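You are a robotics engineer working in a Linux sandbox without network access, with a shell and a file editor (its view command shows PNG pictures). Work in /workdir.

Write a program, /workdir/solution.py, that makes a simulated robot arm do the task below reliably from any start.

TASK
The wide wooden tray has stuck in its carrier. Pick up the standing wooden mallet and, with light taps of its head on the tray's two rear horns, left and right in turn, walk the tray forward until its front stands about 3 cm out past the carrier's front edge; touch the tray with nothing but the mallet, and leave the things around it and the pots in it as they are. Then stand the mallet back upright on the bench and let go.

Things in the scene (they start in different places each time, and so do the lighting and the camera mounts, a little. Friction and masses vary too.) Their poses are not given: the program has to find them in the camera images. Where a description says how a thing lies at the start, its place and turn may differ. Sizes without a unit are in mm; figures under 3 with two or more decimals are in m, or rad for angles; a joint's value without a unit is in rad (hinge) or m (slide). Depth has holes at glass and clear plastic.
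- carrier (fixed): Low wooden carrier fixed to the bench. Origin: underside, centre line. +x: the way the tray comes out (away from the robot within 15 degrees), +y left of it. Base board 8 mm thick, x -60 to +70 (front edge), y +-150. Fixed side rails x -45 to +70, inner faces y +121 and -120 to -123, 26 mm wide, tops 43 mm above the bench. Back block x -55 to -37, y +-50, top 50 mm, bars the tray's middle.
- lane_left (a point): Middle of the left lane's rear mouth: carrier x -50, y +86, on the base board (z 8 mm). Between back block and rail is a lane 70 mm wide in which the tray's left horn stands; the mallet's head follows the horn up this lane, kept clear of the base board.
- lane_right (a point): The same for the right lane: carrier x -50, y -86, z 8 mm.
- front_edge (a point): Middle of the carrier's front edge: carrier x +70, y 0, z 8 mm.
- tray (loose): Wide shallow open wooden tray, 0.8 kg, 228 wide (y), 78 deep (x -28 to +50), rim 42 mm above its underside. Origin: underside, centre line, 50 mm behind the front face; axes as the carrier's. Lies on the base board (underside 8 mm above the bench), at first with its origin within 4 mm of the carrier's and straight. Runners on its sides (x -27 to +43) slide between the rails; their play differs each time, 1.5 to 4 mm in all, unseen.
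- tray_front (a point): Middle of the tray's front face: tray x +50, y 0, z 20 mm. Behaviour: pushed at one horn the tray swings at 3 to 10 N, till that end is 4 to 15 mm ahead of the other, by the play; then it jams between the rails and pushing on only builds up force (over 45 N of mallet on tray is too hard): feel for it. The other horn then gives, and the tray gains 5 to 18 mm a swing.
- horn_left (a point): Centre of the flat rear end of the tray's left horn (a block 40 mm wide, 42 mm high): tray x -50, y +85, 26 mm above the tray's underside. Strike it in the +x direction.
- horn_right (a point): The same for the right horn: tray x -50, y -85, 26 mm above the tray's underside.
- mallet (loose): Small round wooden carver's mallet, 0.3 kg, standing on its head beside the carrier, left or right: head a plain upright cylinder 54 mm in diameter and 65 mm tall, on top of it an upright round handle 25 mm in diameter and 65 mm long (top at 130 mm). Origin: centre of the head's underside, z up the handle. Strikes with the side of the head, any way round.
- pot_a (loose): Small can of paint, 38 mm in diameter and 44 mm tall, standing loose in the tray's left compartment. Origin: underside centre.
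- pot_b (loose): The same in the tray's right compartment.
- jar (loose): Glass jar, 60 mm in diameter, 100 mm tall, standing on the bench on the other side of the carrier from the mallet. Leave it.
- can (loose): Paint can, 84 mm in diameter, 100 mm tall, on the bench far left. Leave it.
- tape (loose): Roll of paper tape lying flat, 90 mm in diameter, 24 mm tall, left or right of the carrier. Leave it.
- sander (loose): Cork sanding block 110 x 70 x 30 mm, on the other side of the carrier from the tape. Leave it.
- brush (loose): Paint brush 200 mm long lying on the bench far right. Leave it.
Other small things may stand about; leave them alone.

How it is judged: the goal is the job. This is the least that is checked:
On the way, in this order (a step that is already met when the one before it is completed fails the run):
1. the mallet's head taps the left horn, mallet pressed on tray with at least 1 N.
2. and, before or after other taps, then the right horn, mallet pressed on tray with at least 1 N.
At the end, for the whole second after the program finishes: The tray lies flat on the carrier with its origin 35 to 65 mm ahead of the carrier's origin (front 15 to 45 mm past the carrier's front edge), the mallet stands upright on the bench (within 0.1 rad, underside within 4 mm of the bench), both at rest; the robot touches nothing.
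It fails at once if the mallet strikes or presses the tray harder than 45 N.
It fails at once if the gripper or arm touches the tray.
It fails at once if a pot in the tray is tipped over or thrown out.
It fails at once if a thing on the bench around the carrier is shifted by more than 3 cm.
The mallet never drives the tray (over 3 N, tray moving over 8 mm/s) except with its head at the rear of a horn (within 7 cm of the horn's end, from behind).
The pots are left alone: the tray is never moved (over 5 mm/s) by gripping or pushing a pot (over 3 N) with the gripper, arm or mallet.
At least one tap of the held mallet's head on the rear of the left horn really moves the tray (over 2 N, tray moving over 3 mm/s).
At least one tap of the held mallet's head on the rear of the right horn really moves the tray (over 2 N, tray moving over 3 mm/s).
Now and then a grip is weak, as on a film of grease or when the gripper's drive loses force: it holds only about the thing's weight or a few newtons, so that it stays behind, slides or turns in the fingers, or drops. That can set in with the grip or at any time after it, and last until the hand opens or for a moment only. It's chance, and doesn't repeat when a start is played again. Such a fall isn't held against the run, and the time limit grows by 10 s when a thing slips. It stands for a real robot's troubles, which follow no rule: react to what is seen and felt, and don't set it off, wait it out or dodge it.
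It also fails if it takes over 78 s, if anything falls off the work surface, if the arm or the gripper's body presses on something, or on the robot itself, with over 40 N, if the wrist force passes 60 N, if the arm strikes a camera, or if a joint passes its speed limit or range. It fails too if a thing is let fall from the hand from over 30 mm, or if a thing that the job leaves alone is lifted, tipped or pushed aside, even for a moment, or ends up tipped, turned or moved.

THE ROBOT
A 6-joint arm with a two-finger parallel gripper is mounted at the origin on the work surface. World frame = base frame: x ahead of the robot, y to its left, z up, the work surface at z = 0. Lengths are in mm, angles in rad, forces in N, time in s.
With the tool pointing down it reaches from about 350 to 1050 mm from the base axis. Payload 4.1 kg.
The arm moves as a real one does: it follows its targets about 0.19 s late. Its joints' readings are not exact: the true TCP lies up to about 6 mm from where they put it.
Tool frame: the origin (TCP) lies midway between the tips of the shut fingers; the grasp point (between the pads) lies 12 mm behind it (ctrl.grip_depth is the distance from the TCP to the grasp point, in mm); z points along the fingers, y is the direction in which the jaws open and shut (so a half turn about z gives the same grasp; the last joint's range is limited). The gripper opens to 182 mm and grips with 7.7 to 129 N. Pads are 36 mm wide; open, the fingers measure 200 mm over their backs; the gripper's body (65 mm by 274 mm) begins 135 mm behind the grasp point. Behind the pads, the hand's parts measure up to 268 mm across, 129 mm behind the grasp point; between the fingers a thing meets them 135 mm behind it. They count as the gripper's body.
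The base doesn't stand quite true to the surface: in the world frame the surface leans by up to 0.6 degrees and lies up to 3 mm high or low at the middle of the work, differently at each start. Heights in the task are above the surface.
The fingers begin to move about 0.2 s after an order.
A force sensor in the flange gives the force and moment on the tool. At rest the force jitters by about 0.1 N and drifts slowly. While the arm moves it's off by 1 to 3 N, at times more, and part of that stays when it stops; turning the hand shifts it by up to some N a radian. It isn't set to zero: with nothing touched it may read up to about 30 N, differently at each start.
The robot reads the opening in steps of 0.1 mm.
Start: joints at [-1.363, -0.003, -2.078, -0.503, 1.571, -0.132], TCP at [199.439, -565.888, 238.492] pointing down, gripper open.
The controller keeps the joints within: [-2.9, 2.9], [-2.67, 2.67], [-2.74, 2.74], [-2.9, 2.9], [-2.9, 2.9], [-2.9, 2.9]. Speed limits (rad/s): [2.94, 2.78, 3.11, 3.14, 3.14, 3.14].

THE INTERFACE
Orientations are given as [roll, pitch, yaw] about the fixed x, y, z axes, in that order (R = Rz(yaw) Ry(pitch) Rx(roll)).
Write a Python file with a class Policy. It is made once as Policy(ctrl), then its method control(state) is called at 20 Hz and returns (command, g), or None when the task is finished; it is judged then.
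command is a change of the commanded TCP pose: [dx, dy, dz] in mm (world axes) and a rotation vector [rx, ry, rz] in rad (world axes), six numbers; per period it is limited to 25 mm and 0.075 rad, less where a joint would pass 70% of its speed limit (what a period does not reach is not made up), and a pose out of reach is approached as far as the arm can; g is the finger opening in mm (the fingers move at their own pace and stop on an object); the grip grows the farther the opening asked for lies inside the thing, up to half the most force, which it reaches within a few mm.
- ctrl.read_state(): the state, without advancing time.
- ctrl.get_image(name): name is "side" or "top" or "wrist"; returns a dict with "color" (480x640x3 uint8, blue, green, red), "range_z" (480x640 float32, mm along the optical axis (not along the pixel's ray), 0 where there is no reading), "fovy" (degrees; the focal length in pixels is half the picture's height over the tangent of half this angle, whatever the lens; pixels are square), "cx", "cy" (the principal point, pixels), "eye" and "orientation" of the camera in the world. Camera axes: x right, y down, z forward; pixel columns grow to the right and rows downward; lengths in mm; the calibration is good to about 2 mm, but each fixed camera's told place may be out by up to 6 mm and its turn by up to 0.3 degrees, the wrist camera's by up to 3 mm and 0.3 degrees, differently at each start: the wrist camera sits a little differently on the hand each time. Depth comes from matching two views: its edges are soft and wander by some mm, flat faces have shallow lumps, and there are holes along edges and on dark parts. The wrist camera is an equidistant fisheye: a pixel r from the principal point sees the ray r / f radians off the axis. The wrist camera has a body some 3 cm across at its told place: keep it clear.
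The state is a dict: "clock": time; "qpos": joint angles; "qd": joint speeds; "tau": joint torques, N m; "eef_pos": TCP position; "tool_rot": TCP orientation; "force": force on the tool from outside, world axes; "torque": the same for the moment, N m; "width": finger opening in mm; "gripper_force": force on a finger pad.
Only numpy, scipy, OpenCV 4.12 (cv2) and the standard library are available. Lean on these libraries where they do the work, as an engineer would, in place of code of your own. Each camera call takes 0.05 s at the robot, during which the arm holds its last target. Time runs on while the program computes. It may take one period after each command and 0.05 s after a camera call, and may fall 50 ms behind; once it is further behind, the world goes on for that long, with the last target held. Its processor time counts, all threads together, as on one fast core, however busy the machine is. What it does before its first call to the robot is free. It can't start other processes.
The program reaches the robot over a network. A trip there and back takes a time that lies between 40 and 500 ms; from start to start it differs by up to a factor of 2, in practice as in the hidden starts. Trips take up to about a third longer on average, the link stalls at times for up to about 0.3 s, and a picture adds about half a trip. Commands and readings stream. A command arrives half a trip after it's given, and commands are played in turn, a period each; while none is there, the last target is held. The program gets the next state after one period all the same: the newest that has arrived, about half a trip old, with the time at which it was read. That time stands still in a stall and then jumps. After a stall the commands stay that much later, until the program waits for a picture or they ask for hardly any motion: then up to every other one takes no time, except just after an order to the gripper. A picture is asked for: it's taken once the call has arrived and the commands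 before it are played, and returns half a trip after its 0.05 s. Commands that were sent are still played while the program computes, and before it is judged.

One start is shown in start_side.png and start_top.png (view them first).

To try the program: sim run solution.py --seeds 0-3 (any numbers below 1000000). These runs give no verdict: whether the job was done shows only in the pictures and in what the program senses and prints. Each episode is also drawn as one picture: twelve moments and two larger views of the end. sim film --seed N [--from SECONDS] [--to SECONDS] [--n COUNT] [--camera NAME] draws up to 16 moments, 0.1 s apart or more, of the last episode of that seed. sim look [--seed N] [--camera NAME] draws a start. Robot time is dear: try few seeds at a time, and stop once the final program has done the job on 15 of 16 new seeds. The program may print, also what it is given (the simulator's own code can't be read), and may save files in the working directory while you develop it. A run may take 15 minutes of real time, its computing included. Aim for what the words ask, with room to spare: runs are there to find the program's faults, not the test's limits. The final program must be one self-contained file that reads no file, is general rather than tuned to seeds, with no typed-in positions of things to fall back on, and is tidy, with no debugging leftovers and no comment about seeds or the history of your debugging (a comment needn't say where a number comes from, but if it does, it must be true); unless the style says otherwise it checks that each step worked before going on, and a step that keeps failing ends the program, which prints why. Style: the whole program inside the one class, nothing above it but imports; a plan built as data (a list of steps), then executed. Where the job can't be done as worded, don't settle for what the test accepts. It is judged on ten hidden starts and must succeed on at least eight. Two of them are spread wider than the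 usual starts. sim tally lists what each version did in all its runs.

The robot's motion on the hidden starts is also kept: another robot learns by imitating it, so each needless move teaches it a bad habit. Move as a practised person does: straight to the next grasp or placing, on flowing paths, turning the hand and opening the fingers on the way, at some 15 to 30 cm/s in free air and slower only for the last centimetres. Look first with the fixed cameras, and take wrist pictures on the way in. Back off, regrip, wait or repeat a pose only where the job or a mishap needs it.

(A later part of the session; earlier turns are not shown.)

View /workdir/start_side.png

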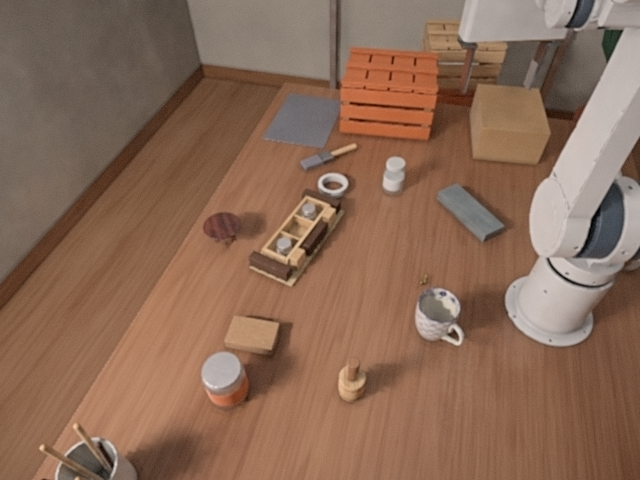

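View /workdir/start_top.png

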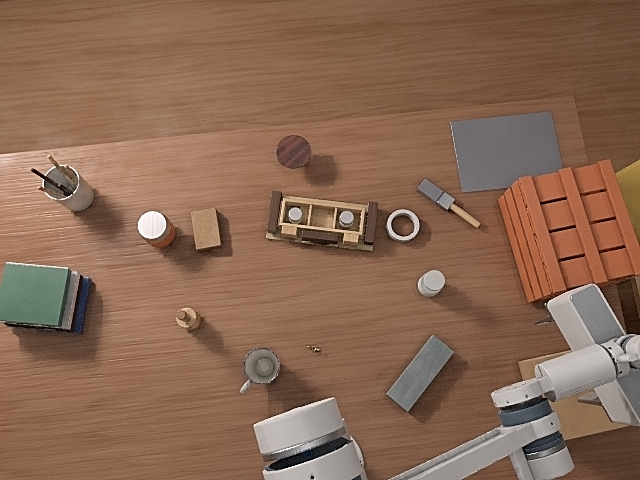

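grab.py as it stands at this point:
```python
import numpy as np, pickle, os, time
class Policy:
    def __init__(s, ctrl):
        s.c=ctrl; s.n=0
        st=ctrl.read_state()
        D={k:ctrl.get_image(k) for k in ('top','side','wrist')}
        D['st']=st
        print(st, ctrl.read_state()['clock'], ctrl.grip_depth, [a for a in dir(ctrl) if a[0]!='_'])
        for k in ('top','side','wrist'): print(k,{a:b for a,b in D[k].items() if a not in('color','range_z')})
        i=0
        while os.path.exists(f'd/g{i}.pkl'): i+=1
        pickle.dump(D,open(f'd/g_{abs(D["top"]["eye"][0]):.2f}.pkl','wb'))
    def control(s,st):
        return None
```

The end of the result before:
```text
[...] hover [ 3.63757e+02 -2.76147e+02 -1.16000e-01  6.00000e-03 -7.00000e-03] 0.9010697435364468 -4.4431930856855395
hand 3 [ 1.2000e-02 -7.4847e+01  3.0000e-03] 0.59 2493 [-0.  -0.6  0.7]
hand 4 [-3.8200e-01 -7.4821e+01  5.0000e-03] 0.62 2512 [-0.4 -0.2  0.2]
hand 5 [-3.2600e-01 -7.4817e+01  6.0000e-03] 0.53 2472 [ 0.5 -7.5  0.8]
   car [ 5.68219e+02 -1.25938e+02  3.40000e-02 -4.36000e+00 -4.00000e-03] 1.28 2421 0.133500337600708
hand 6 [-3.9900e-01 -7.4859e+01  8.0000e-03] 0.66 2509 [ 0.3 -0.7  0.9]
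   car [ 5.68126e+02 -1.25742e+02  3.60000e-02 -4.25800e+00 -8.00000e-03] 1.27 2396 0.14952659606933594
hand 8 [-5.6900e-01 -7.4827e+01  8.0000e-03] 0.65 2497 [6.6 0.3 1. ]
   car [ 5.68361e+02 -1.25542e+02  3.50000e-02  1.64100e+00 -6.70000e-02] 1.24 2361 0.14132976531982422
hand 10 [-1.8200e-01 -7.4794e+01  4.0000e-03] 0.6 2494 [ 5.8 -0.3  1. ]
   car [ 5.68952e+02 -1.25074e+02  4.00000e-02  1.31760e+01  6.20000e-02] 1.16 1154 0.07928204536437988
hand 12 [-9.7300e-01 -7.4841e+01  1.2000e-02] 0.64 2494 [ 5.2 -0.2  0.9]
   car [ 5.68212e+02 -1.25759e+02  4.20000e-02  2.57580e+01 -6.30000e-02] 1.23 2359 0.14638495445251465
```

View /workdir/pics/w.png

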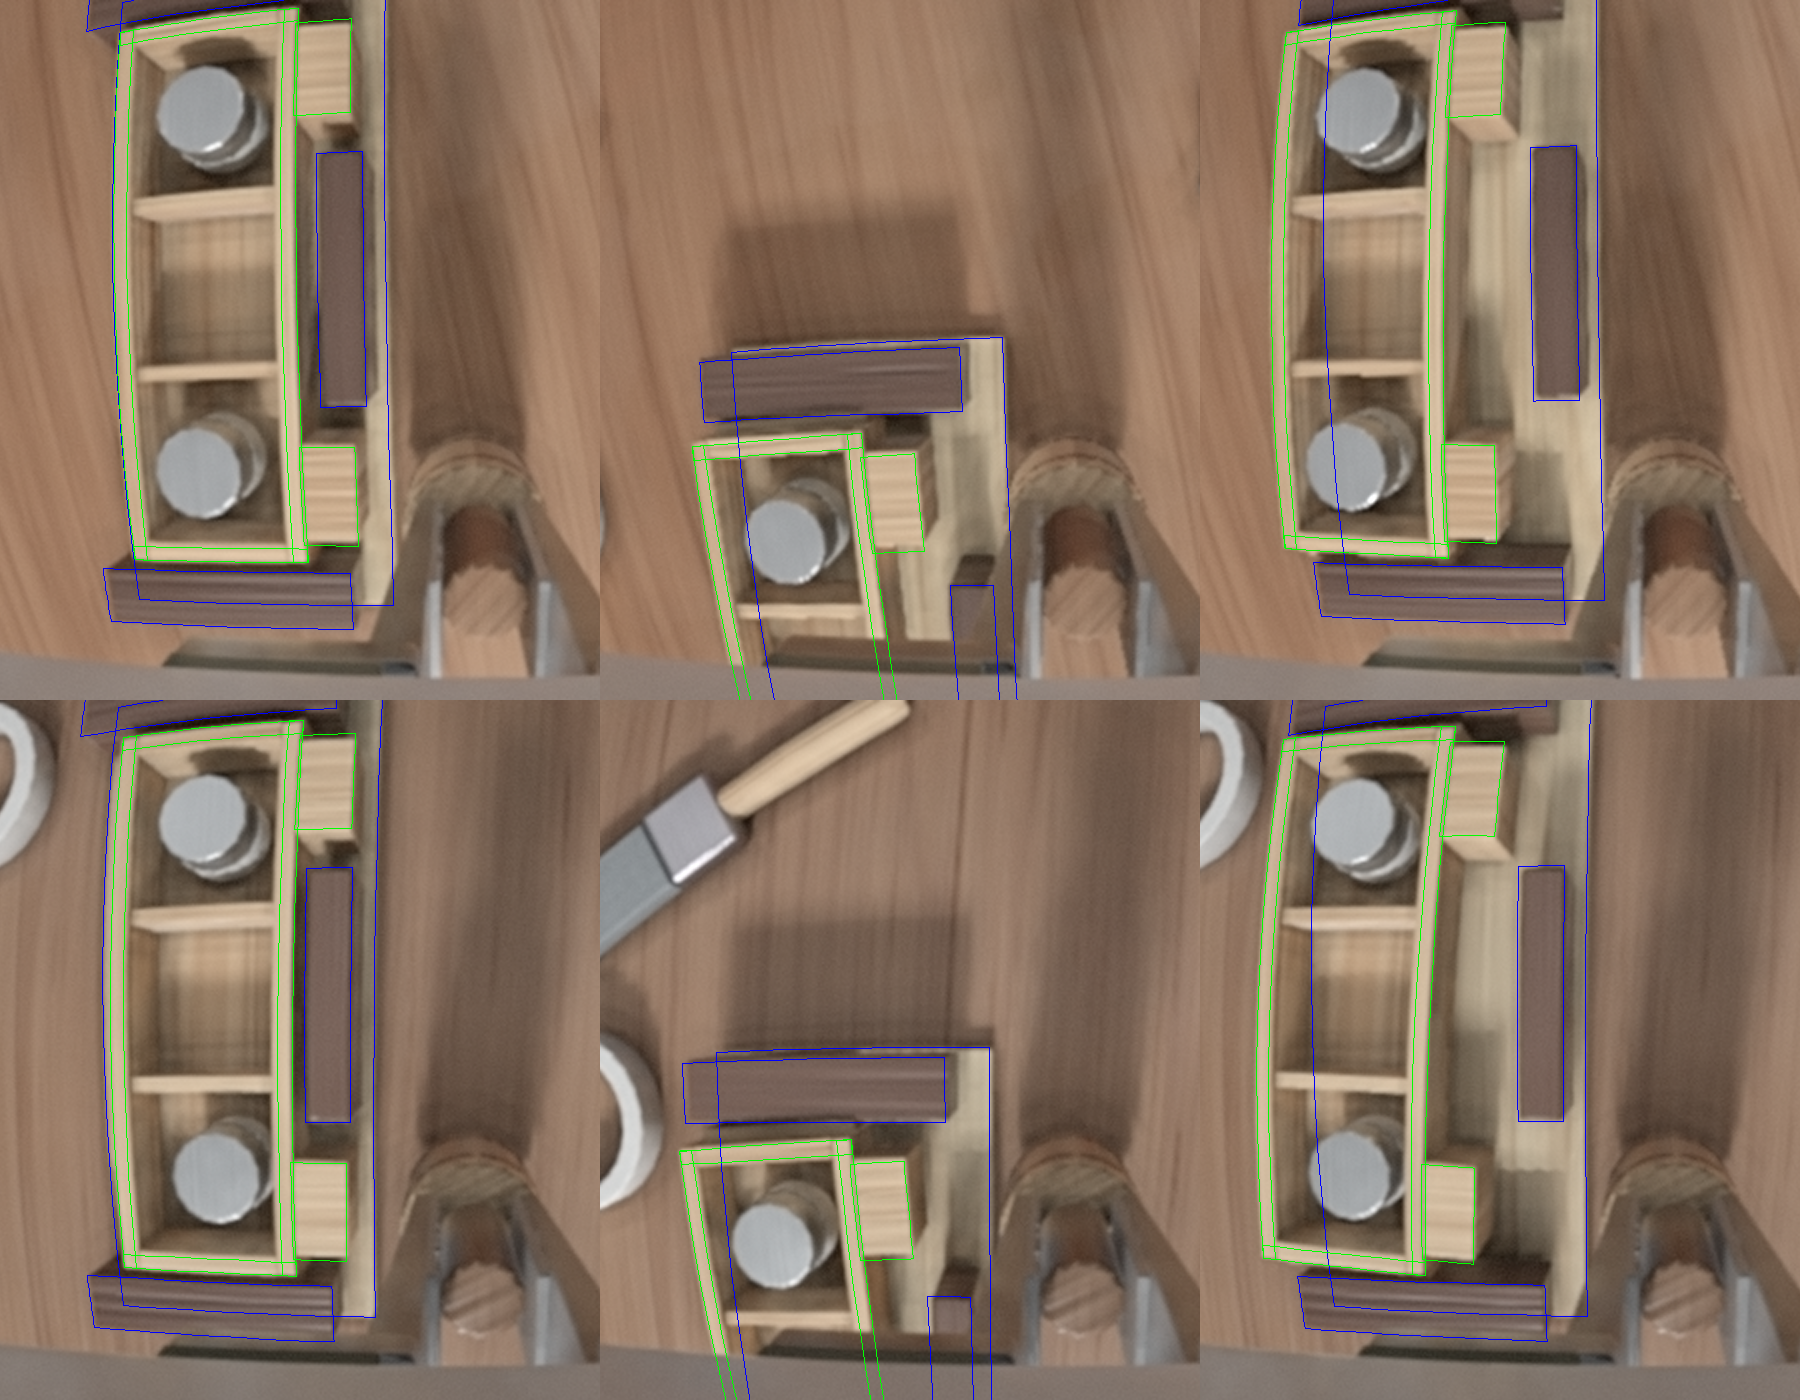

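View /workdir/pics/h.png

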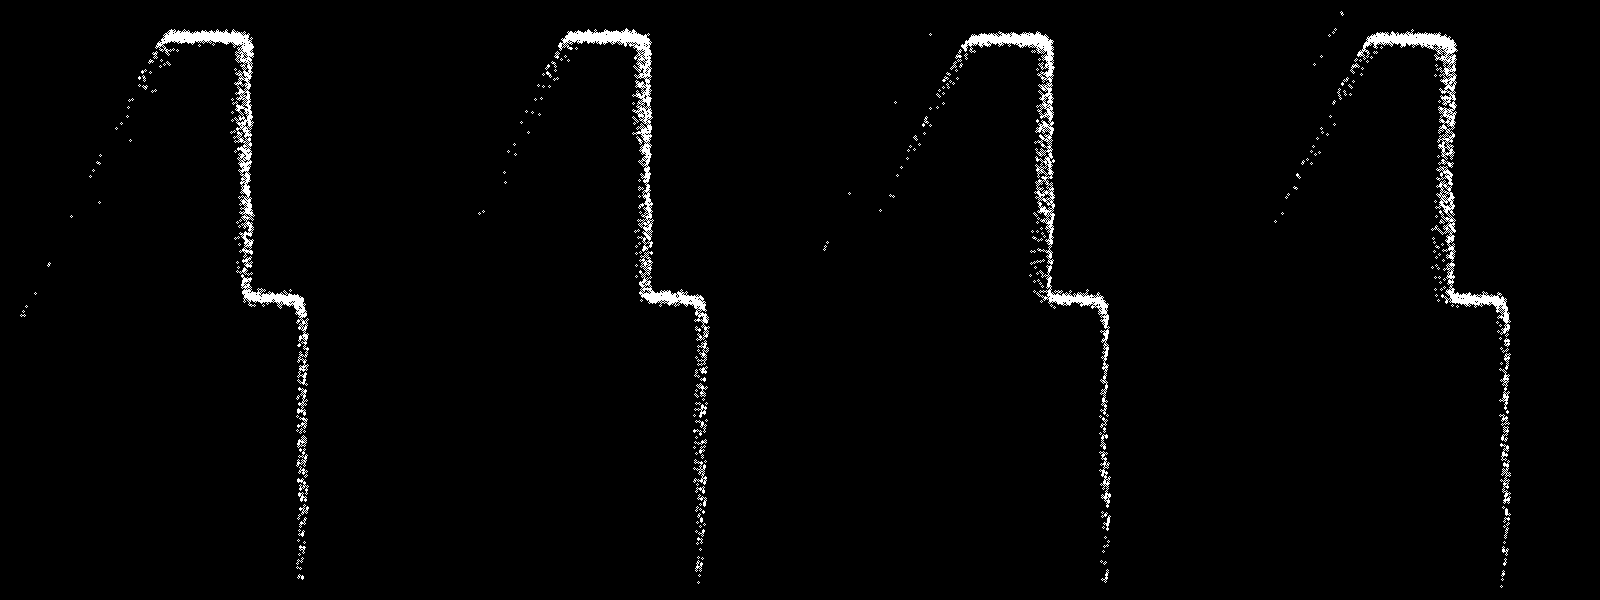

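```bash
cd /workdir; cat > solution.py <<'E'
import cv2
import numpy as np
from scipy import ndimage
from scipy.optimize import least_squares
from scipy.spatial.transform import Rotation


class Policy:
    """Walks the stuck tray out of its carrier with alternating mallet taps.

    The mallet is held from above by its handle, with the jaws closing along the
    direction of the taps. Lengths are in mm, forces in N, angles in rad.
    """

    class Mishap(Exception):
        """A step's check failed."""

    # Blocks as (x from, x to, y from, y to, top above the bench), each in its own frame.
    CARRIER = np.array([[-60, 70, -150, 150, 8], [-45, 70, 121, 147, 43],
                        [-45, 70, -147.5, -121.5, 43], [-55, -37, -50, 50, 50]], float)
    TRAY = np.array([[-28, -22, -114, 114, 50], [44, 50, -114, 114, 50],
                     [-28, 50, 108, 114, 50], [-28, 50, -114, -108, 50],
                     [-50, -28, 65, 105, 55], [-50, -28, -105, -65, 55]], float)
    LEFT, RIGHT = 1, -1
    LANE_Y, HORN_X = 86.0, -50.0
    HEAD_RADIUS, HEAD_TOP, HANDLE_RADIUS, HANDLE_TOP = 27.0, 65.0, 12.5, 130.0

    GOAL, GOAL_SLACK = 50.0, 5.0    # tray origin in the carrier: front 30 past the edge
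    BEHIND = -104.0                 # carrier x along which the head changes lanes
    GRASP_HEIGHT = 74.0             # fingertips above the mallet's foot
    HOVER_HEIGHT = 170.0
    CARRY_HEIGHT = 22.0             # the mallet's foot above the bench
    OPEN, SHUT = 68.0, 10.0

    DT = 0.05
    FAST, CARRY, LANE, TAP, GENTLE = 280.0, 220.0, 70.0, 30.0, 50.0     # mm/s
    ACCELERATION = 700.0
    LEVER = 0.315                   # m from the force sensor down to the mallet's head
    HAND_STIFFNESS = 8.0            # N/mm of give at the head that the joints don't show
    LEAD = 6.0                      # a command's lead on the arm; this bounds a jam's force
    TOUCH, BUMP, JAM_RISE, JAM = 1.0, 2.0, 5.0, 14.0

    CELL, MAP_CORNER, MAP_SHAPE = 4.0, np.array([230.0, -600.0]), (160, 300)
    MAX_MISHAPS, MAX_TAPS = 5, 24

    def __init__(self, ctrl):
        self.ctrl = ctrl
        self.state = ctrl.read_state()
        self.target = np.array(self.state["eef_pos"], float)
        self.attitude = Rotation.from_euler("xyz", self.state["tool_rot"])
        self.yaw = self.state["tool_rot"][2]
        self.opening = self.state["width"]
        self.holding = False
        self.mallet = self.home = None      # the foot's place now, and at the start
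        self.side, self.taps, self.skew = self.LEFT, 0, 4.0
        self.tray_out = False
        # Each step with the step to take up again if the mallet stays in hand through a mishap.
        self.plan = [
            ("survey", self.survey, "survey"),
            ("reach", self.reach, "reach"),
            ("grasp", self.grasp, "grasp"),
            ("lift", self.lift, "line up"),
            ("line up", self.line_up, "line up"),
            ("walk the tray", self.walk_tray, "line up"),
            ("put back", self.put_back, "put back"),
            ("let go", self.let_go, "let go"),
        ]
        self.commands = self.execute()

    def control(self, state):
        self.state = state
        return next(self.commands, None)

    def execute(self):
        names = [name for name, _, _ in self.plan]
        index, mishaps, upset = 0, 0, False
        while index < len(self.plan):
            name, step, resume = self.plan[index]
            try:
                if upset:
                    yield from self.recover()
                    upset = False
                    lost = self.home is not None and not self.holding
                    index = names.index("grasp" if lost else resume)
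                else:
                    yield from step()
                    index += 1
            except self.Mishap as why:
                mishaps, upset = mishaps + 1, True
                print(f"{self.state['clock']:.1f} s, {name}: {why}")
                if mishaps > self.MAX_MISHAPS:
                    print(f"Giving up: '{name}' keeps failing ({why}).")
                    return
        print(f"Done in {self.taps} taps: the tray's front is {self.tray_x() - 20:.0f} mm "
              "past the carrier's edge and the mallet stands.")

    # ---------------------------------------------------------------- steps

    def survey(self):
        """Find the carrier, the mallet and the clutter with the fixed cameras."""
        wrist = self.ctrl.get_image("wrist")
        camera = Rotation.from_euler("xyz", wrist["orientation"])
        self.mount = (camera.inv() * self.attitude, camera.inv().apply(self.target - wrist["eye"]))
        (top, self.bench), (side, _) = self.look("top"), self.look("side")
        heights = self.height_map(top)
        self.carrier = self.find_carrier(heights)
        self.horns = {self.LEFT: self.HORN_X, self.RIGHT: self.HORN_X}
        self.mallet = self.find_mallet([top, side])
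        cells = np.argwhere(ndimage.median_filter(heights, 3) > self.CARRY_HEIGHT - 8)
        clutter = np.c_[self.MAP_CORNER + (cells + 0.5) * self.CELL, heights[tuple(cells.T)]]
        own = np.linalg.norm(clutter[:, :2] - self.mallet[:2], axis=1) < self.HEAD_RADIUS + 25
        self.clutter = clutter[~own & ~self.on_carrier(clutter, 18)]
        yield from ()

    def reach(self):
        """Swing over to above the mallet, turning the hand and setting the fingers."""
        self.opening = self.OPEN
        hover = self.mallet + [0, 0, self.HOVER_HEIGHT]
        points = [hover + [0, 0, 35], hover]
        middle = (self.target + points[0]) / 2
        if np.hypot(*middle[:2]) < 400:
            middle[:2] *= 450 / np.hypot(*middle[:2])
            points.insert(0, middle)
        yield from self.glide(points, self.FAST, blend=250, yaw=self.carrier[2] - np.pi / 2)

    def grasp(self):
        """Refine the mallet's place with the wrist camera and close on the handle."""
        foot, axis = self.see_standing_mallet()
        if self.home is None:
            shift = foot[:2] - self.mallet[:2]
            self.carrier[:2] += shift
            self.clutter[:, :2] += shift
            self.home = foot
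        self.mallet = foot
        grip = np.r_[(foot + axis * 100)[:2], foot[2] + self.GRASP_HEIGHT]
        above = np.r_[grip[:2], max(grip[2], self.target[2] - 40)]
        yield from self.glide([above, grip + [0, 0, 12], grip], [160, 160, self.GENTLE])
        self.rest_torque = np.array(self.state["torque"])
        self.opening = self.SHUT
        yield from self.wait_until(lambda: self.firm() or self.state["width"] < 20, 2.0)
        self.foot_offset = np.array([0, 0, -self.GRASP_HEIGHT])
        self.holding = True
        if not self.firm():
            raise self.Mishap("no firm grip on the handle")

    def lift(self):
        rise = self.mallet[2] + self.CARRY_HEIGHT + self.GRASP_HEIGHT - self.target[2]
        yield from self.glide([self.target + [0, 0, rise]], 100, watch=self.watch_grip)
        self.check_hold(self.look("wrist")[0])

    def line_up(self):
        """Bring the head behind the next lane and measure carrier, tray and mallet together."""
        if self.tray_out:
            return
        yield from self.carry_to(self.lane_point(self.BEHIND, self.side))
        self.inspect()

    def walk_tray(self):
        while not self.tray_out:
            if self.taps >= self.MAX_TAPS:
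                raise self.Mishap("the tray does not come out")
            yield from self.tap()
            if self.tray_x() > self.GOAL - self.GOAL_SLACK + 1:
                yield from self.leave_lane(self.watch)
                self.inspect()

    def put_back(self):
        yield from self.carry_to(self.home, land=True)
        self.mallet = self.home

    def let_go(self):
        yield from self.release()
        yield from self.glide([self.mallet + [0, 0, self.HOVER_HEIGHT]], 200)
        foot, axis = self.see_standing_mallet()
        if axis[2] < np.cos(0.08) or abs(foot[2] - self.bench_z(foot)) > 4:
            raise self.Mishap("the mallet does not stand flat on the bench")

    # -------------------------------------------------------------- tapping

    def tap(self):
        """Swing round into the next lane and drive its horn until the tray jams."""
        side = self.side
        start = self.horns[side] - self.HEAD_RADIUS - 5
        points = [self.lane_point(self.BEHIND, side), self.lane_point(start, side)]
        speeds = [self.CARRY, self.LANE]
        if self.head()[1] * side < 0:
            points.insert(0, self.lane_point(self.BEHIND, -side))
            speeds.insert(0, self.LANE)
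        in_lane = self.head()[0] > self.BEHIND + 10
        yield from self.glide(np.array(points) - self.foot_offset, speeds, blend=32, watch=self.watch,
                              start_speed=self.LANE if in_lane else 0, end_speed=self.TAP)
        touched, reached, jammed = yield from self.feel(side, start)
        self.horns[side] = reached
        if jammed:
            if reached - touched < 1.5:
                raise self.Mishap("the horn does not give")
            self.skew = max(4.0, reached - self.horns[-side] - 4)
        self.side, self.taps = -side, self.taps + 1

    def feel(self, side, x):
        """Drive the horn to the jam or the goal; return the horn's x before and after."""
        expected, other = self.horns[side], self.horns[-side]
        goal = max(2 * (self.GOAL + self.HORN_X) - other, expected + 3)
        sure = max(expected + 4, other + self.skew)
        touched, sliding, face = None, [], expected
        deadline = self.state["clock"] + 6
        while self.state["clock"] < deadline:
            self.watch()
            push = -self.load()[0]
            front = self.head()[0] + self.HEAD_RADIUS
            last, face = face, front - max(push, 0) / self.HAND_STIFFNESS
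            if push > self.TOUCH and touched is None:
                touched = face
            elif push > self.TOUCH and face > last + 0.4:
                sliding.append(push)
            limit = min(self.JAM, np.median(sliding) + self.JAM_RISE) if len(sliding) > 2 else self.JAM
            if touched is not None and (push > limit or face > goal - 1):
                return touched, face, push > limit
            if touched is None and face > min(expected + 18, goal + 5):
                raise self.Mishap("no horn where it should be")
            furthest = min(max(front, sure - 3) + self.LEAD, goal + 1 + max(push, 2) / 2)
            x = max(x, min(x + self.TAP * self.DT, furthest - self.HEAD_RADIUS))
            yield self.command(self.lane_point(x, side) - self.foot_offset)
        raise self.Mishap("the tap does not end")

    def leave_lane(self, watch=None):
        x, y = self.head()
        if x > self.BEHIND + 6 and abs(y) < self.LANE_Y + 25:
            out = np.r_[self.from_frame([self.BEHIND, y], self.carrier) - self.foot_offset[:2], self.target[2]]
            yield from self.glide([out], self.LANE, start_speed=self.LANE, watch=watch)

    def inspect(self):
        points, self.bench = self.look("wrist")
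        self.check_hold(points)
        self.fit_tray(points)
        self.tray_out = self.tray_x() > self.GOAL - self.GOAL_SLACK
        if self.taps and self.horns[self.side] > self.horns[-self.side] + 2:
            self.side = -self.side

    def tray_x(self):
        return (self.horns[self.LEFT] + self.horns[self.RIGHT]) / 2 - self.HORN_X

    # -------------------------------------------------- handling the mallet

    def carry_to(self, place, land=False):
        """Carry the foot low to a place, round the carrier's rear and over any clutter."""
        route = [self.target[:2] + self.foot_offset[:2], place[:2]]
        if np.linalg.norm(route[1] - route[0]) < 5 and not land:
            return
        ends = self.to_frame(np.array(route), self.carrier)
        x, y = ends[np.argmax(np.abs(ends[:, 1]))]
        if x > self.BEHIND and abs(y) > 150:
            route.insert(1, self.from_frame([self.BEHIND, np.sign(y) * min(abs(y), 200)], self.carrier))
        height = self.clearance(route)
        points = [np.r_[xy, self.bench_z(xy) + height] for xy in route]
        if height == self.CARRY_HEIGHT:
            points.pop(0)
        speeds = [self.CARRY] * len(points)
        if land or height > self.CARRY_HEIGHT:
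            points += [place + [0, 0, 10], place]
            speeds += [100, self.GENTLE * 0.6]
        yield from self.glide(np.array(points) - self.foot_offset, speeds, blend=45, watch=self.watch)
        if land:
            yield from self.settle()

    def clearance(self, route):
        """The carrying height that clears the clutter along a route."""
        line = np.vstack([np.linspace(a, b, 30) for a, b in zip(route, route[1:])])
        near = np.linalg.norm(self.clutter[:, None, :2] - line, axis=2).min(axis=1) < self.HEAD_RADIUS + 6
        return self.clutter[near, 2].max() + 15 if near.any() else self.CARRY_HEIGHT

    def settle(self):
        """Let the arm catch up with a set-down, easing off if the foot meets the bench early."""
        free = self.state["force"][2]
        arrived = lambda: np.linalg.norm(self.state["eef_pos"] - self.target) < 3
        yield from self.wait_until(lambda: arrived() or self.state["force"][2] > free + 8, 1.0)
        if not arrived():
            yield self.command(np.r_[self.target[:2], self.state["eef_pos"][2]])

    def release(self):
        self.opening, self.holding = self.OPEN, False
        yield from self.wait_until(lambda: self.state["width"] > 40, 2.0)
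        if self.state["width"] <= 40:
            raise self.Mishap("the fingers do not open")

    def recover(self):
        """After a mishap: go on if the mallet still sits right, else stand it down to regrip."""
        if self.holding and self.state["width"] > 20:
            yield from self.leave_lane()
            yield from self.wait_until(lambda: np.linalg.norm(self.state["eef_pos"] - self.target) < 4, 0.8)
            points, self.bench = self.look("wrist")
            offset, tilt, seen = self.fit_held_mallet(points)
            if seen and self.firm() and self.sits_right(offset, tilt):
                self.foot_offset = offset
                self.rest_torque = np.array(self.state["torque"])
                return
            if seen:
                self.mallet = self.target + offset
                drop = self.mallet[2] - self.bench_z(self.mallet) - self.HEAD_RADIUS * np.sin(tilt)
                if drop > 2:
                    yield from self.glide([self.target - [0, 0, drop]], self.GENTLE)
                    yield from self.settle()
                self.mallet[2] = self.bench_z(self.mallet)
                yield from self.release()
                yield from self.wait_until(lambda: self.state["width"] > self.OPEN - 3, 1.0)
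                return
        if self.mallet is not None:
            yield from self.search()

    def search(self):
        """Rise clear, find the mallet anew and move above it."""
        yield from self.release()
        yield from self.glide([np.r_[self.target[:2], self.bench_z(self.target) + 220]], 200)
        points, self.bench = self.look("wrist")
        try:
            self.mallet = self.find_mallet([self.without_hand(points)])
        except self.Mishap:
            self.mallet = self.find_mallet([self.look("side")[0]])
        yield from self.reach()

    # -------------------------------------------------------------- feeling

    def firm(self):
        return abs(self.state["width"] - 2 * self.HANDLE_RADIUS) < 3 and self.state["gripper_force"] > 35

    def load(self):
        """Level force on the head in carrier axes, from the moment, which is the steadier reading."""
        mx, my, _ = (self.state["torque"] - self.rest_torque) / self.LEVER
        return self.to_frame(np.array([-my, mx]), np.r_[0, 0, self.carrier[2]])

    def head(self):
        """The head's centre in the carrier's frame."""
        return self.to_frame(self.state["eef_pos"][:2] + self.foot_offset[:2], self.carrier)

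    def watch_grip(self):
        if not self.firm():
            raise self.Mishap("the grip gave way")

    def watch(self):
        """The grip must stay firm, and the head may meet nothing but a horn."""
        self.watch_grip()
        (x, y), load = self.head(), self.load()
        horn = self.horns[self.LEFT if y > 0 else self.RIGHT]
        at_horn = abs(abs(y) - self.LANE_Y) < 15 and x + self.HEAD_RADIUS > horn - 8
        if abs(load[1]) > 8 or (not at_horn and np.linalg.norm(load) > self.BUMP):
            raise self.Mishap("the head caught on something")

    # --------------------------------------------------------------- moving

    def command(self, position):
        attitude = Rotation.from_euler("xyz", [np.pi, 0, self.yaw])
        change = np.r_[position - self.target, (attitude * self.attitude.inv()).as_rotvec()]
        self.target, self.attitude = np.array(position, float), attitude
        return change, self.opening

    def wait_until(self, condition, seconds):
        for _ in range(round(seconds / self.DT)):
            if condition():
                return
            yield self.command(self.target)

    def glide(self, points, speeds, blend=30.0, yaw=None, start_speed=0.0, end_speed=0.0, watch=None):
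        """Move the TCP past the points on one rounded path, each leg under its speed limit."""
        path, limit = self.round_corners([self.target, *points], np.broadcast_to(speeds, len(points)), blend)
        if len(path) < 3:
            yield self.command(points[-1])
            return
        legs = np.diff(path, axis=0)
        steps = np.linalg.norm(legs, axis=1)
        bend = np.linalg.norm(np.diff(legs / steps[:, None], axis=0), axis=1) / steps[1:]
        limit[1:-1] = np.minimum(limit[1:-1], np.sqrt(self.ACCELERATION / (bend + 1e-9)))
        limit[0], limit[-1] = start_speed, end_speed
        gain = 2 * self.ACCELERATION * np.r_[0, np.cumsum(steps)]
        rising = np.minimum.accumulate(limit ** 2 - gain) + gain
        falling = np.minimum.accumulate((limit ** 2 + gain)[::-1])[::-1] - gain
        speed = np.sqrt(np.maximum(np.minimum(rising, falling), 0))
        times = np.r_[0, np.cumsum(2 * steps / (speed[1:] + speed[:-1]))]
        first_yaw, turn = self.yaw, 0.0 if yaw is None else yaw - self.yaw
        for share in np.linspace(0, 1, int(np.ceil(times[-1] / self.DT)) + 1)[1:]:
            if watch:
                watch()
            self.yaw = first_yaw + turn * share ** 2 * (3 - 2 * share)
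            yield self.command(np.array([np.interp(share * times[-1], times, c) for c in path.T]))

    def round_corners(self, points, speeds, blend):
        """Sample a polyline with its corners cut by parabolas; return samples and speed limits."""
        knots = [np.r_[points[0], speeds[0]]]
        for point, speed in zip(points[1:], speeds):
            if np.linalg.norm(point - knots[-1][:3]) > 1:
                knots.append(np.r_[point, speed])
        if len(knots) < 2:
            return np.array(points[-1:]), None
        knots = np.array(knots)
        legs = np.diff(knots[:, :3], axis=0)
        lengths = np.linalg.norm(legs, axis=1)
        room = lengths / 2
        room[[0, -1]] = lengths[[0, -1]] * 0.9
        samples = [np.r_[knots[0, :3], knots[1, 3]]]
        t = np.linspace(0, 1, 60)[:, None]
        for i, corner in enumerate(knots[1:-1]):
            before = corner - np.r_[legs[i] / lengths[i] * min(blend, room[i]), 0]
            after = np.r_[corner[:3] + legs[i + 1] / lengths[i + 1] * min(blend, room[i + 1]), knots[i + 2, 3]]
            middle = np.r_[corner[:3], (before[3] + after[3]) / 2]
            samples.extend((1 - t) ** 2 * before + 2 * t * (1 - t) * middle + t ** 2 * after)
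        samples = np.array(samples + [knots[-1]])
        along = np.r_[0, np.cumsum(np.linalg.norm(np.diff(samples[:, :3], axis=0), axis=1))]
        even = np.linspace(0, along[-1], int(np.clip(along[-1], 5, 200)))
        samples = np.column_stack([np.interp(even, along, c) for c in samples.T])
        return samples[:, :3], samples[:, 3]

    # ------------------------------------------------------------- geometry

    def to_frame(self, xy, pose):
        c, s = np.cos(pose[2]), np.sin(pose[2])
        return (xy - pose[:2]) @ np.array([[c, -s], [s, c]])

    def from_frame(self, xy, pose):
        c, s = np.cos(pose[2]), np.sin(pose[2])
        return np.asarray(xy) @ np.array([[c, s], [-s, c]]) + pose[:2]

    def bench_z(self, point):
        return point[:2] @ self.bench[:2] + self.bench[2]

    def lane_point(self, x, side):
        """Where the mallet's foot rides at carrier x in a lane."""
        xy = self.from_frame([x, side * self.LANE_Y], self.carrier)
        return np.r_[xy, self.bench_z(xy) + self.CARRY_HEIGHT]

    def on_carrier(self, points, margin):
        x, y = self.to_frame(points[:, :2], self.carrier).T
        front = max(70, self.tray_x() + 60)
        return (x > -60 - margin) & (x < front + margin) & (np.abs(y) < 150 + margin)

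    def block_gap(self, xy, z, blocks):
        """Signed distance from points to the nearest of some blocks."""
        x, y = xy[:, :1], xy[:, 1:]
        gaps = np.array([np.maximum(blocks[:, 0] - x, x - blocks[:, 1]),
                         np.maximum(blocks[:, 2] - y, y - blocks[:, 3]), z[:, None] - blocks[:, 4]])
        return (np.linalg.norm(np.maximum(gaps, 0), axis=0) + np.minimum(gaps.max(axis=0), 0)).min(axis=1)

    def mallet_gap(self, points, foot, axis):
        """Signed distance from points to the mallet's surface."""
        along = (points - foot) @ axis
        across = np.linalg.norm(points - foot - along[:, None] * axis, axis=1)
        gaps = np.array([[across - self.HEAD_RADIUS, across - self.HANDLE_RADIUS],
                         [np.maximum(along - self.HEAD_TOP, -along), np.maximum(along - self.HANDLE_TOP, -along)]])
        return (np.linalg.norm(np.maximum(gaps, 0), axis=0) + np.minimum(gaps.max(axis=0), 0)).min(axis=0)

    # --------------------------------------------------------------- seeing

    def look(self, name):
        """Take a picture; return its points as rows (x, y, z, height above the bench) and the bench plane."""
        image = self.ctrl.get_image(name)
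        stride = 2 if name == "wrist" else 1
        v, u = np.array(np.nonzero(image["range_z"][::stride, ::stride])) * stride
        ray = np.c_[u - image["cx"], v - image["cy"]] * np.tan(np.radians(image["fovy"]) / 2) / 240
        camera = Rotation.from_euler("xyz", image["orientation"])
        if name == "wrist":
            angle = np.hypot(*ray.T)[:, None] + 1e-9
            ray *= np.tan(angle) / angle
            self.hand_seen = (image["eye"] + camera.apply(self.mount[1]), camera * self.mount[0])
        points = (np.c_[ray, np.ones(len(u))] * image["range_z"][v, u, None]) @ camera.as_matrix().T + image["eye"]
        low = points[::13]
        low = low[(np.abs(low[:, 2]) < 35) & (np.abs(low[:, 0] - 540) < 310) & (np.abs(low[:, 1]) < 650)]
        if len(low) < 100:
            raise self.Mishap(f"the {name} camera does not see the bench")
        design, plane = np.c_[low[:, :2], np.ones(len(low))], np.array([0, 0, np.median(low[:, 2])])
        for band in (12, 7, 5, 4):
            near = np.abs(low[:, 2] - design @ plane) < band
            plane = np.linalg.lstsq(design[near], low[near, 2], rcond=None)[0]
        return np.c_[points, points[:, 2] - points[:, :2] @ plane[:2] - plane[2]], plane

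    def in_hand_frame(self, points):
        tcp, attitude = self.hand_seen
        return (points[:, :3] - tcp) @ attitude.as_matrix()

    def without_hand(self, points):
        x, y, z = self.in_hand_frame(points).T
        fingers = (np.abs(x) < 30) & (np.abs(y) > self.state["width"] / 2 - 6) & (z < 5)
        return points[~fingers & (z > -85)]

    def height_map(self, points):
        cell = np.floor((points[:, :2] - self.MAP_CORNER) / self.CELL).astype(int)
        keep = np.all((cell >= 0) & (cell < self.MAP_SHAPE), axis=1) & (points[:, 3] < 210)
        heights = np.full(self.MAP_SHAPE, -np.inf)
        np.maximum.at(heights, tuple(cell[keep].T), points[keep, 3])
        gap, nearest = ndimage.distance_transform_edt(np.isinf(heights), return_indices=True)
        return np.where(gap < 5, heights[tuple(nearest)], 0).astype(np.float32)

    def find_carrier(self, heights):
        """Match the carrier's relief, with the tray at home in it, to a height map."""
        half = np.array([32, 46])
        grid = np.stack(np.mgrid[-half[0]:half[0] + 1, -half[1]:half[1] + 1], -1) * self.CELL
        blocks = np.r_[self.CARRIER, self.TRAY, [[-28, 50, -114, 114, 35]]]
        heights, matches = np.clip(heights, 0, 55), []
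        for turn in np.radians(np.arange(-26, 27, 2)):
            x, y = np.moveaxis(self.to_frame(grid, np.array([0, 0, turn])), -1, 0)
            relief = np.max([top * ((x > x0) & (x < x1) & (y > y0) & (y < y1))
                             for x0, x1, y0, y1, top in blocks], axis=0).astype(np.float32)
            score = cv2.matchTemplate(heights, cv2.GaussianBlur(relief, (0, 0), 1), cv2.TM_CCOEFF_NORMED)
            _, peak, _, (column, row) = cv2.minMaxLoc(score)
            matches.append((peak, *(self.MAP_CORNER + (half + [row, column] + 0.5) * self.CELL), turn))
        peak, *pose = max(matches)
        if peak < 0.6:
            raise self.Mishap("the carrier is not to be seen")
        return np.array(pose)

    def find_mallet(self, views):
        """Pick the tall thing in the first view whose shape is most like the standing mallet's."""
        heights = self.height_map(views[0])
        labels, count = ndimage.label((heights > 85) & (heights < 150))
        tall = [view[(view[:, 3] > 58) & (view[:, 3] < 200)][:, [0, 1, 3]] for view in views]
        found = []
        for cell in ndimage.center_of_mass(labels > 0, labels, range(1, count + 1)):
            xy = self.MAP_CORNER + (np.array(cell) + 0.5) * self.CELL
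            fits = [self.fit_upright(points, xy) for points in tall]
            fits = [fit for fit in fits if fit is not None]
            if fits:
                found.append((np.mean([cost for cost, _ in fits]), *fits[0][1]))
        if not found or min(found)[0] > 8:
            raise self.Mishap("no standing mallet is to be seen")
        xy = np.array(min(found)[1:])
        return np.r_[xy, self.bench_z(xy)]

    def fit_upright(self, points, xy):
        points = points[np.hypot(*(points[:, :2] - xy).T) < 48]
        if len(points) < 40:
            return None
        misfit = abs(np.percentile(points[:, 2], 98) - self.HANDLE_TOP) / 5
        if misfit > 10:
            return misfit, xy
        points, up = self.thin(points, 250), np.array([0, 0, 1.0])
        fit = least_squares(lambda a: self.mallet_gap(points, np.r_[a, 0], up), xy,
                            loss="soft_l1", f_scale=3, max_nfev=12)
        return misfit + np.abs(fit.fun).mean(), fit.x

    def thin(self, points, count):
        return points[np.linspace(0, len(points) - 1, min(count, len(points))).astype(int)]

    def fit_mallet(self, points, guesses):
        """Fit foot and axis, starting from the best guess; also tell whether the fit is good."""
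        if len(points) < 80:
            return guesses[0][:3], np.array([0, 0, 1.0]), False
        points = self.thin(points, 450)
        axis = lambda a: np.r_[a[3:], 100] / np.linalg.norm(np.r_[a[3:], 100])
        gaps = lambda a: self.mallet_gap(points, a[:3], axis(a))
        start = min(guesses, key=lambda a: np.minimum(np.abs(gaps(a)), 10).mean())
        fit = least_squares(gaps, start, loss="soft_l1", f_scale=1.5, ftol=1e-4, max_nfev=25)
        return fit.x[:3], axis(fit.x), np.mean(np.abs(fit.fun) < 2.5) > 0.7

    def see_standing_mallet(self):
        points, self.bench = self.look("wrist")
        points = self.without_hand(points[np.hypot(*(points[:, :2] - self.mallet[:2]).T) < 52])
        points = points[(points[:, 3] > 58) | ((points[:, 3] > 12) & ~self.on_carrier(points, 14))]
        top = points[points[:, 3] > 110]
        centre = top[:, :2].mean(axis=0) if len(top) else self.mallet[:2]
        foot, axis, seen = self.fit_mallet(points[:, :3], [np.r_[xy, self.bench_z(xy), 0, 0]
                                                           for xy in (self.mallet[:2], centre)])
        if not seen or axis[2] < np.cos(0.35):
            raise self.Mishap("the mallet does not stand where it was expected")
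        return foot, axis

    def fit_held_mallet(self, points):
        """The held mallet's foot relative to the TCP, its tilt, and whether it was seen."""
        tcp = self.hand_seen[0]
        points = points[(np.hypot(*(points[:, :2] - tcp[:2]).T) < 65) & (points[:, 3] > 10)]
        points = points[(points[:, 3] > 58) | ~self.on_carrier(points, 10)]
        x, y, z = self.in_hand_frame(points).T
        clear_of_fingers = (np.abs(y) < 8) | (z > 5) | ((x > 22) & (np.abs(y) < 30))
        points = points[clear_of_fingers & (z > -75), :3] - tcp
        guesses = [np.array([0, 0, -self.GRASP_HEIGHT - slid, 0, 0]) for slid in (0, 10, 20, -8)]
        offset, axis, seen = self.fit_mallet(points, guesses)
        return offset, np.arccos(axis[2]), seen

    def sits_right(self, offset, tilt):
        return offset[2] > -self.GRASP_HEIGHT - 5 and np.hypot(*offset[:2]) < 10 and tilt < 0.07

    def check_hold(self, points):
        offset, tilt, seen = self.fit_held_mallet(points)
        if not (seen and self.sits_right(offset, tilt)):
            raise self.Mishap("the mallet has slipped in the fingers")
        self.foot_offset = offset

    def fit_tray(self, points):
        """Measure both horns, and the carrier's pose too as long as no tap has been made."""
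        points = points[(points[:, 3] > 25) & (points[:, 3] < 60)]
        points = points[self.on_carrier(points, 15)]
        points = self.thin(points[np.hypot(*(points[:, :2] - self.hand_seen[0][:2]).T) > 38], 800)
        if len(points) < 200:
            raise self.Mishap("the tray is not to be seen")

        def gaps(a):
            xy = self.to_frame(points[:, :2], self.carrier + a[:3] * [1, 1, 0.01])
            in_tray = self.to_frame(xy, np.array([a[3], 0, a[4] * 0.01]))
            return np.minimum(self.block_gap(xy, points[:, 3], self.CARRIER),
                              self.block_gap(in_tray, points[:, 3], self.TRAY))

        skew = (self.horns[self.RIGHT] - self.horns[self.LEFT]) / (2 * self.LANE_Y)
        guesses = [np.array([0, 0, 0, self.tray_x() + dx, skew * 100]) for dx in (0, -4, 4, 8)]
        start = min(guesses, key=lambda a: np.minimum(np.abs(gaps(a)), 6).mean())
        fit = least_squares(gaps, start, loss="cauchy", f_scale=2, ftol=1e-4, max_nfev=30)
        if np.median(np.abs(fit.fun)) > 2.2:
            raise self.Mishap("the tray's place is unclear")
        if not self.taps:
            self.carrier = self.carrier + fit.x[:3] * [1, 1, 0.01]
        self.horns = {side: self.HORN_X + fit.x[3] - side * self.LANE_Y * fit.x[4] * 0.01
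                      for side in (self.LEFT, self.RIGHT)}
E
cat > dev.py <<'E'
import sys
# builds run.py = solution + logging subclass
extra=sys.argv[1] if len(sys.argv)>1 else ''
s=open('solution.py').read().replace('class Policy:','class Core:')
s+='''
import pickle,time,os
class Spy:
    def __init__(s,c,o): s.c=c;s.o=o
    def read_state(s): return s.c.read_state()
    def get_image(s,n):
        im=s.c.get_image(n); s.o.pics.append((n,s.o.state['clock'],im)); return im
class Policy(Core):
    def __init__(s,c):
        s.pics=[];s.log=[];s.tag='';s.ev={}
        Core.__init__(s,Spy(c,s))
        def wrap(n,f):
            def g():
                s.tag=n; s.ev.setdefault(n,s.state['clock']); yield from f()
            return g
        s.plan=[(n,wrap(n,f),r) for n,f,r in s.plan]
    def control(s,st):
        r=Core.control(s,st)
        if r is not None: r=s.inject(r)
        h=s.holding
        s.log.append((s.tag,s.target.copy(),st,s.head() if h else None,s.load() if h else None,r))
        if r is None:
            print({k:round(v,1) for k,v in s.ev.items()},'carrier',s.carrier.round(2),'home',s.home.round())
            pickle.dump(dict(log=s.log,pics=s.pics,car=s.carrier,mount=s.mount),open('d/r_%.0f_%.0f.pkl'%tuple(s.pics[1][2]['eye'][:2]*10),'wb'))
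            print('r_%.0f_%.0f'%tuple(s.pics[1][2]['eye'][:2]*10))
        return r
    def inject(s,r): return r
    def feel(s,side,x):
        e=s.horns[side];t=s.tag;s.tag='feel';t0=s.state['clock']
        try: r=yield from Core.feel(s,side,x)
        finally: s.tag=t
        print('  %.1f-%.1f side %d exp %.1f touch %.1f end %.1f jam %d F %.1f'%(t0,s.state['clock'],side,e,*r,-s.load()[0]))
        return r
    def fit_tray(s,p):
        a=s.tray_x();c=s.carrier.copy();Core.fit_tray(s,p);print('  tray %.1f -> %.1f'%(a,s.tray_x()),np.round(list(s.horns.values()),1),(s.carrier-c).round(3))
    def fit_held_mallet(s,p):
        r=Core.fit_held_mallet(s,p);print('  held',r[0].round(1),round(r[1],3),r[2]);return r
    def see_standing_mallet(s):
        m=s.mallet.copy();r=Core.see_standing_mallet(s);print('  stand',(r[0]-m).round(1),r[1].round(3),'h %.1f'%(r[0][2]-s.bench_z(r[0])));return r
    def clearance(s,r):
        h=Core.clearance(s,r)
        if h>s.CARRY_HEIGHT: print('  RAISED',h)
        return h
'''
if extra: s+=open(extra).read()
open('run.py','w').write(s)
E
python3 dev.py; sim run run.py --seeds 0-1
```

```text
seed 0: ran (30.24 s, 0.15 s of it while the program computed)
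  peaks (forces smoothed over 0.04 s; joint_speed as a share of its limit): {'wrist_N': 15.84, 'joint_speed': 0.28}
  printed:
      stand [ -1.2 -10.7  -5.2] [ 0.004 -0.005  1.   ] h -0.7
      held [ -1.   -0.2 -76.4] 0.017 True
      held [ -1.    0.3 -76.5] 0.019 True
      tray 0.0 -> 0.4 [-48.7 -50.6] [-7.085e+00  5.003e+00  2.000e-03]
      8.7-9.7 side 1 exp -48.7 touch -48.7 end -40.0 jam 1 F 9.8
      11.2-12.6 side -1 exp -50.6 touch -46.8 end -29.9 jam 1 F 8.4
      14.3-15.8 side 1 exp -40.0 touch -33.4 end -17.7 jam 1 F 7.5
      17.8-19.3 side -1 exp -29.9 touch -24.1 end -5.5 jam 1 F 9.4
      21.7-23.0 side 1 exp -17.7 touch -11.0 end 5.1 jam 0 F 1.3
      held [ -0.7  -0.2 -76.5] 0.013 True
      tray 49.8 -> 51.0 [ 5.4 -3.5] [0. 0. 0.]
      stand [ 0.9 -0.6 -0.3] [ 0.002 -0.005  1.   ] h -0.8
    Done in 5 taps: the tray's front is 31 mm past the carrier's edge and the mallet stands.
    {'survey': 0.0, 'reach': 0.0, 'grasp': 4.5, 'lift': 6.2, 'line up': 6.7, 'walk the tray': 8.1, 'put back': 24.3, 'let go': 27.2} carrier [ 5.077e+02  4.426e+01 -2.400e-01] home [544. 283.   7.]
    r_2152_-288
seed 1: ran (35.23 s, 0.11 s of it while the program computed)
  peaks (forces smoothed over 0.04 s; joint_speed as a share of its limit): {'wrist_N': 20.95, 'joint_speed': 0.24}
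  printed:
      stand [ 5.8 -9.4 -0.5] [ 0.007 -0.007  1.   ] h -0.1
      held [  2.6   0.4 -75.3] 0.002 True
      held [  2.7   0.2 -75.5] 0.001 True
      tray 0.0 -> -2.9 [-51.9 -53.9] [-2.295 -2.043  0.018]
      8.1-9.0 side 1 exp -51.9 touch -52.2 end -44.6 jam 1 F 12.2
      10.4-11.6 side -1 exp -53.9 touch -54.2 end -35.1 jam 1 F 8.4
      13.2-14.5 side 1 exp -44.6 touch -40.6 end -23.6 jam 1 F 7.6
      16.4-17.7 side -1 exp -35.1 touch -32.2 end -14.5 jam 1 F 8.0
      19.8-21.3 side 1 exp -23.6 touch -19.9 end -0.3 jam 1 F 8.4
      23.8-24.7 side -1 exp -14.5 touch -11.1 end -0.6 jam 0 F 1.6
      held [  2.6  -2.2 -79.2] 0.023 True
    25.9 s, walk the tray: the mallet has slipped in the fingers
      held [  3.2  -2.1 -79.2] 0.023 True
      stand [-0.5 -0.8 -0. ] [0.021 0.005 1.   ] h -0.0
      held [  1.7   1.  -74.4] 0.015 True
      held [  2.3   1.6 -74.5] 0.008 True
      tray 49.5 -> 50.8 [-0.6  2.2] [0. 0. 0.]
      stand [ 0.7 -0.  -0.1] [ 0.004 -0.004  1.   ] h -0.1
    Done in 6 taps: the tray's front is 31 mm past the carrier's edge and the mallet stands.
    {'survey': 0.0, 'reach': 0.0, 'grasp': 4.1, 'lift': 5.7, 'line up': 6.1, 'walk the tray': 7.5, 'put back': 30.5, 'let go': 32.5} carrier [5.955e+02 6.600e+00 2.300e-01] home [542. 222.  -1.]
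    r_2100_-86
seed 0 drawn, picture: /workdir/pics/film_12_0.png
seed 1 drawn, picture: /workdir/pics/film_12_1.png
2 run
```

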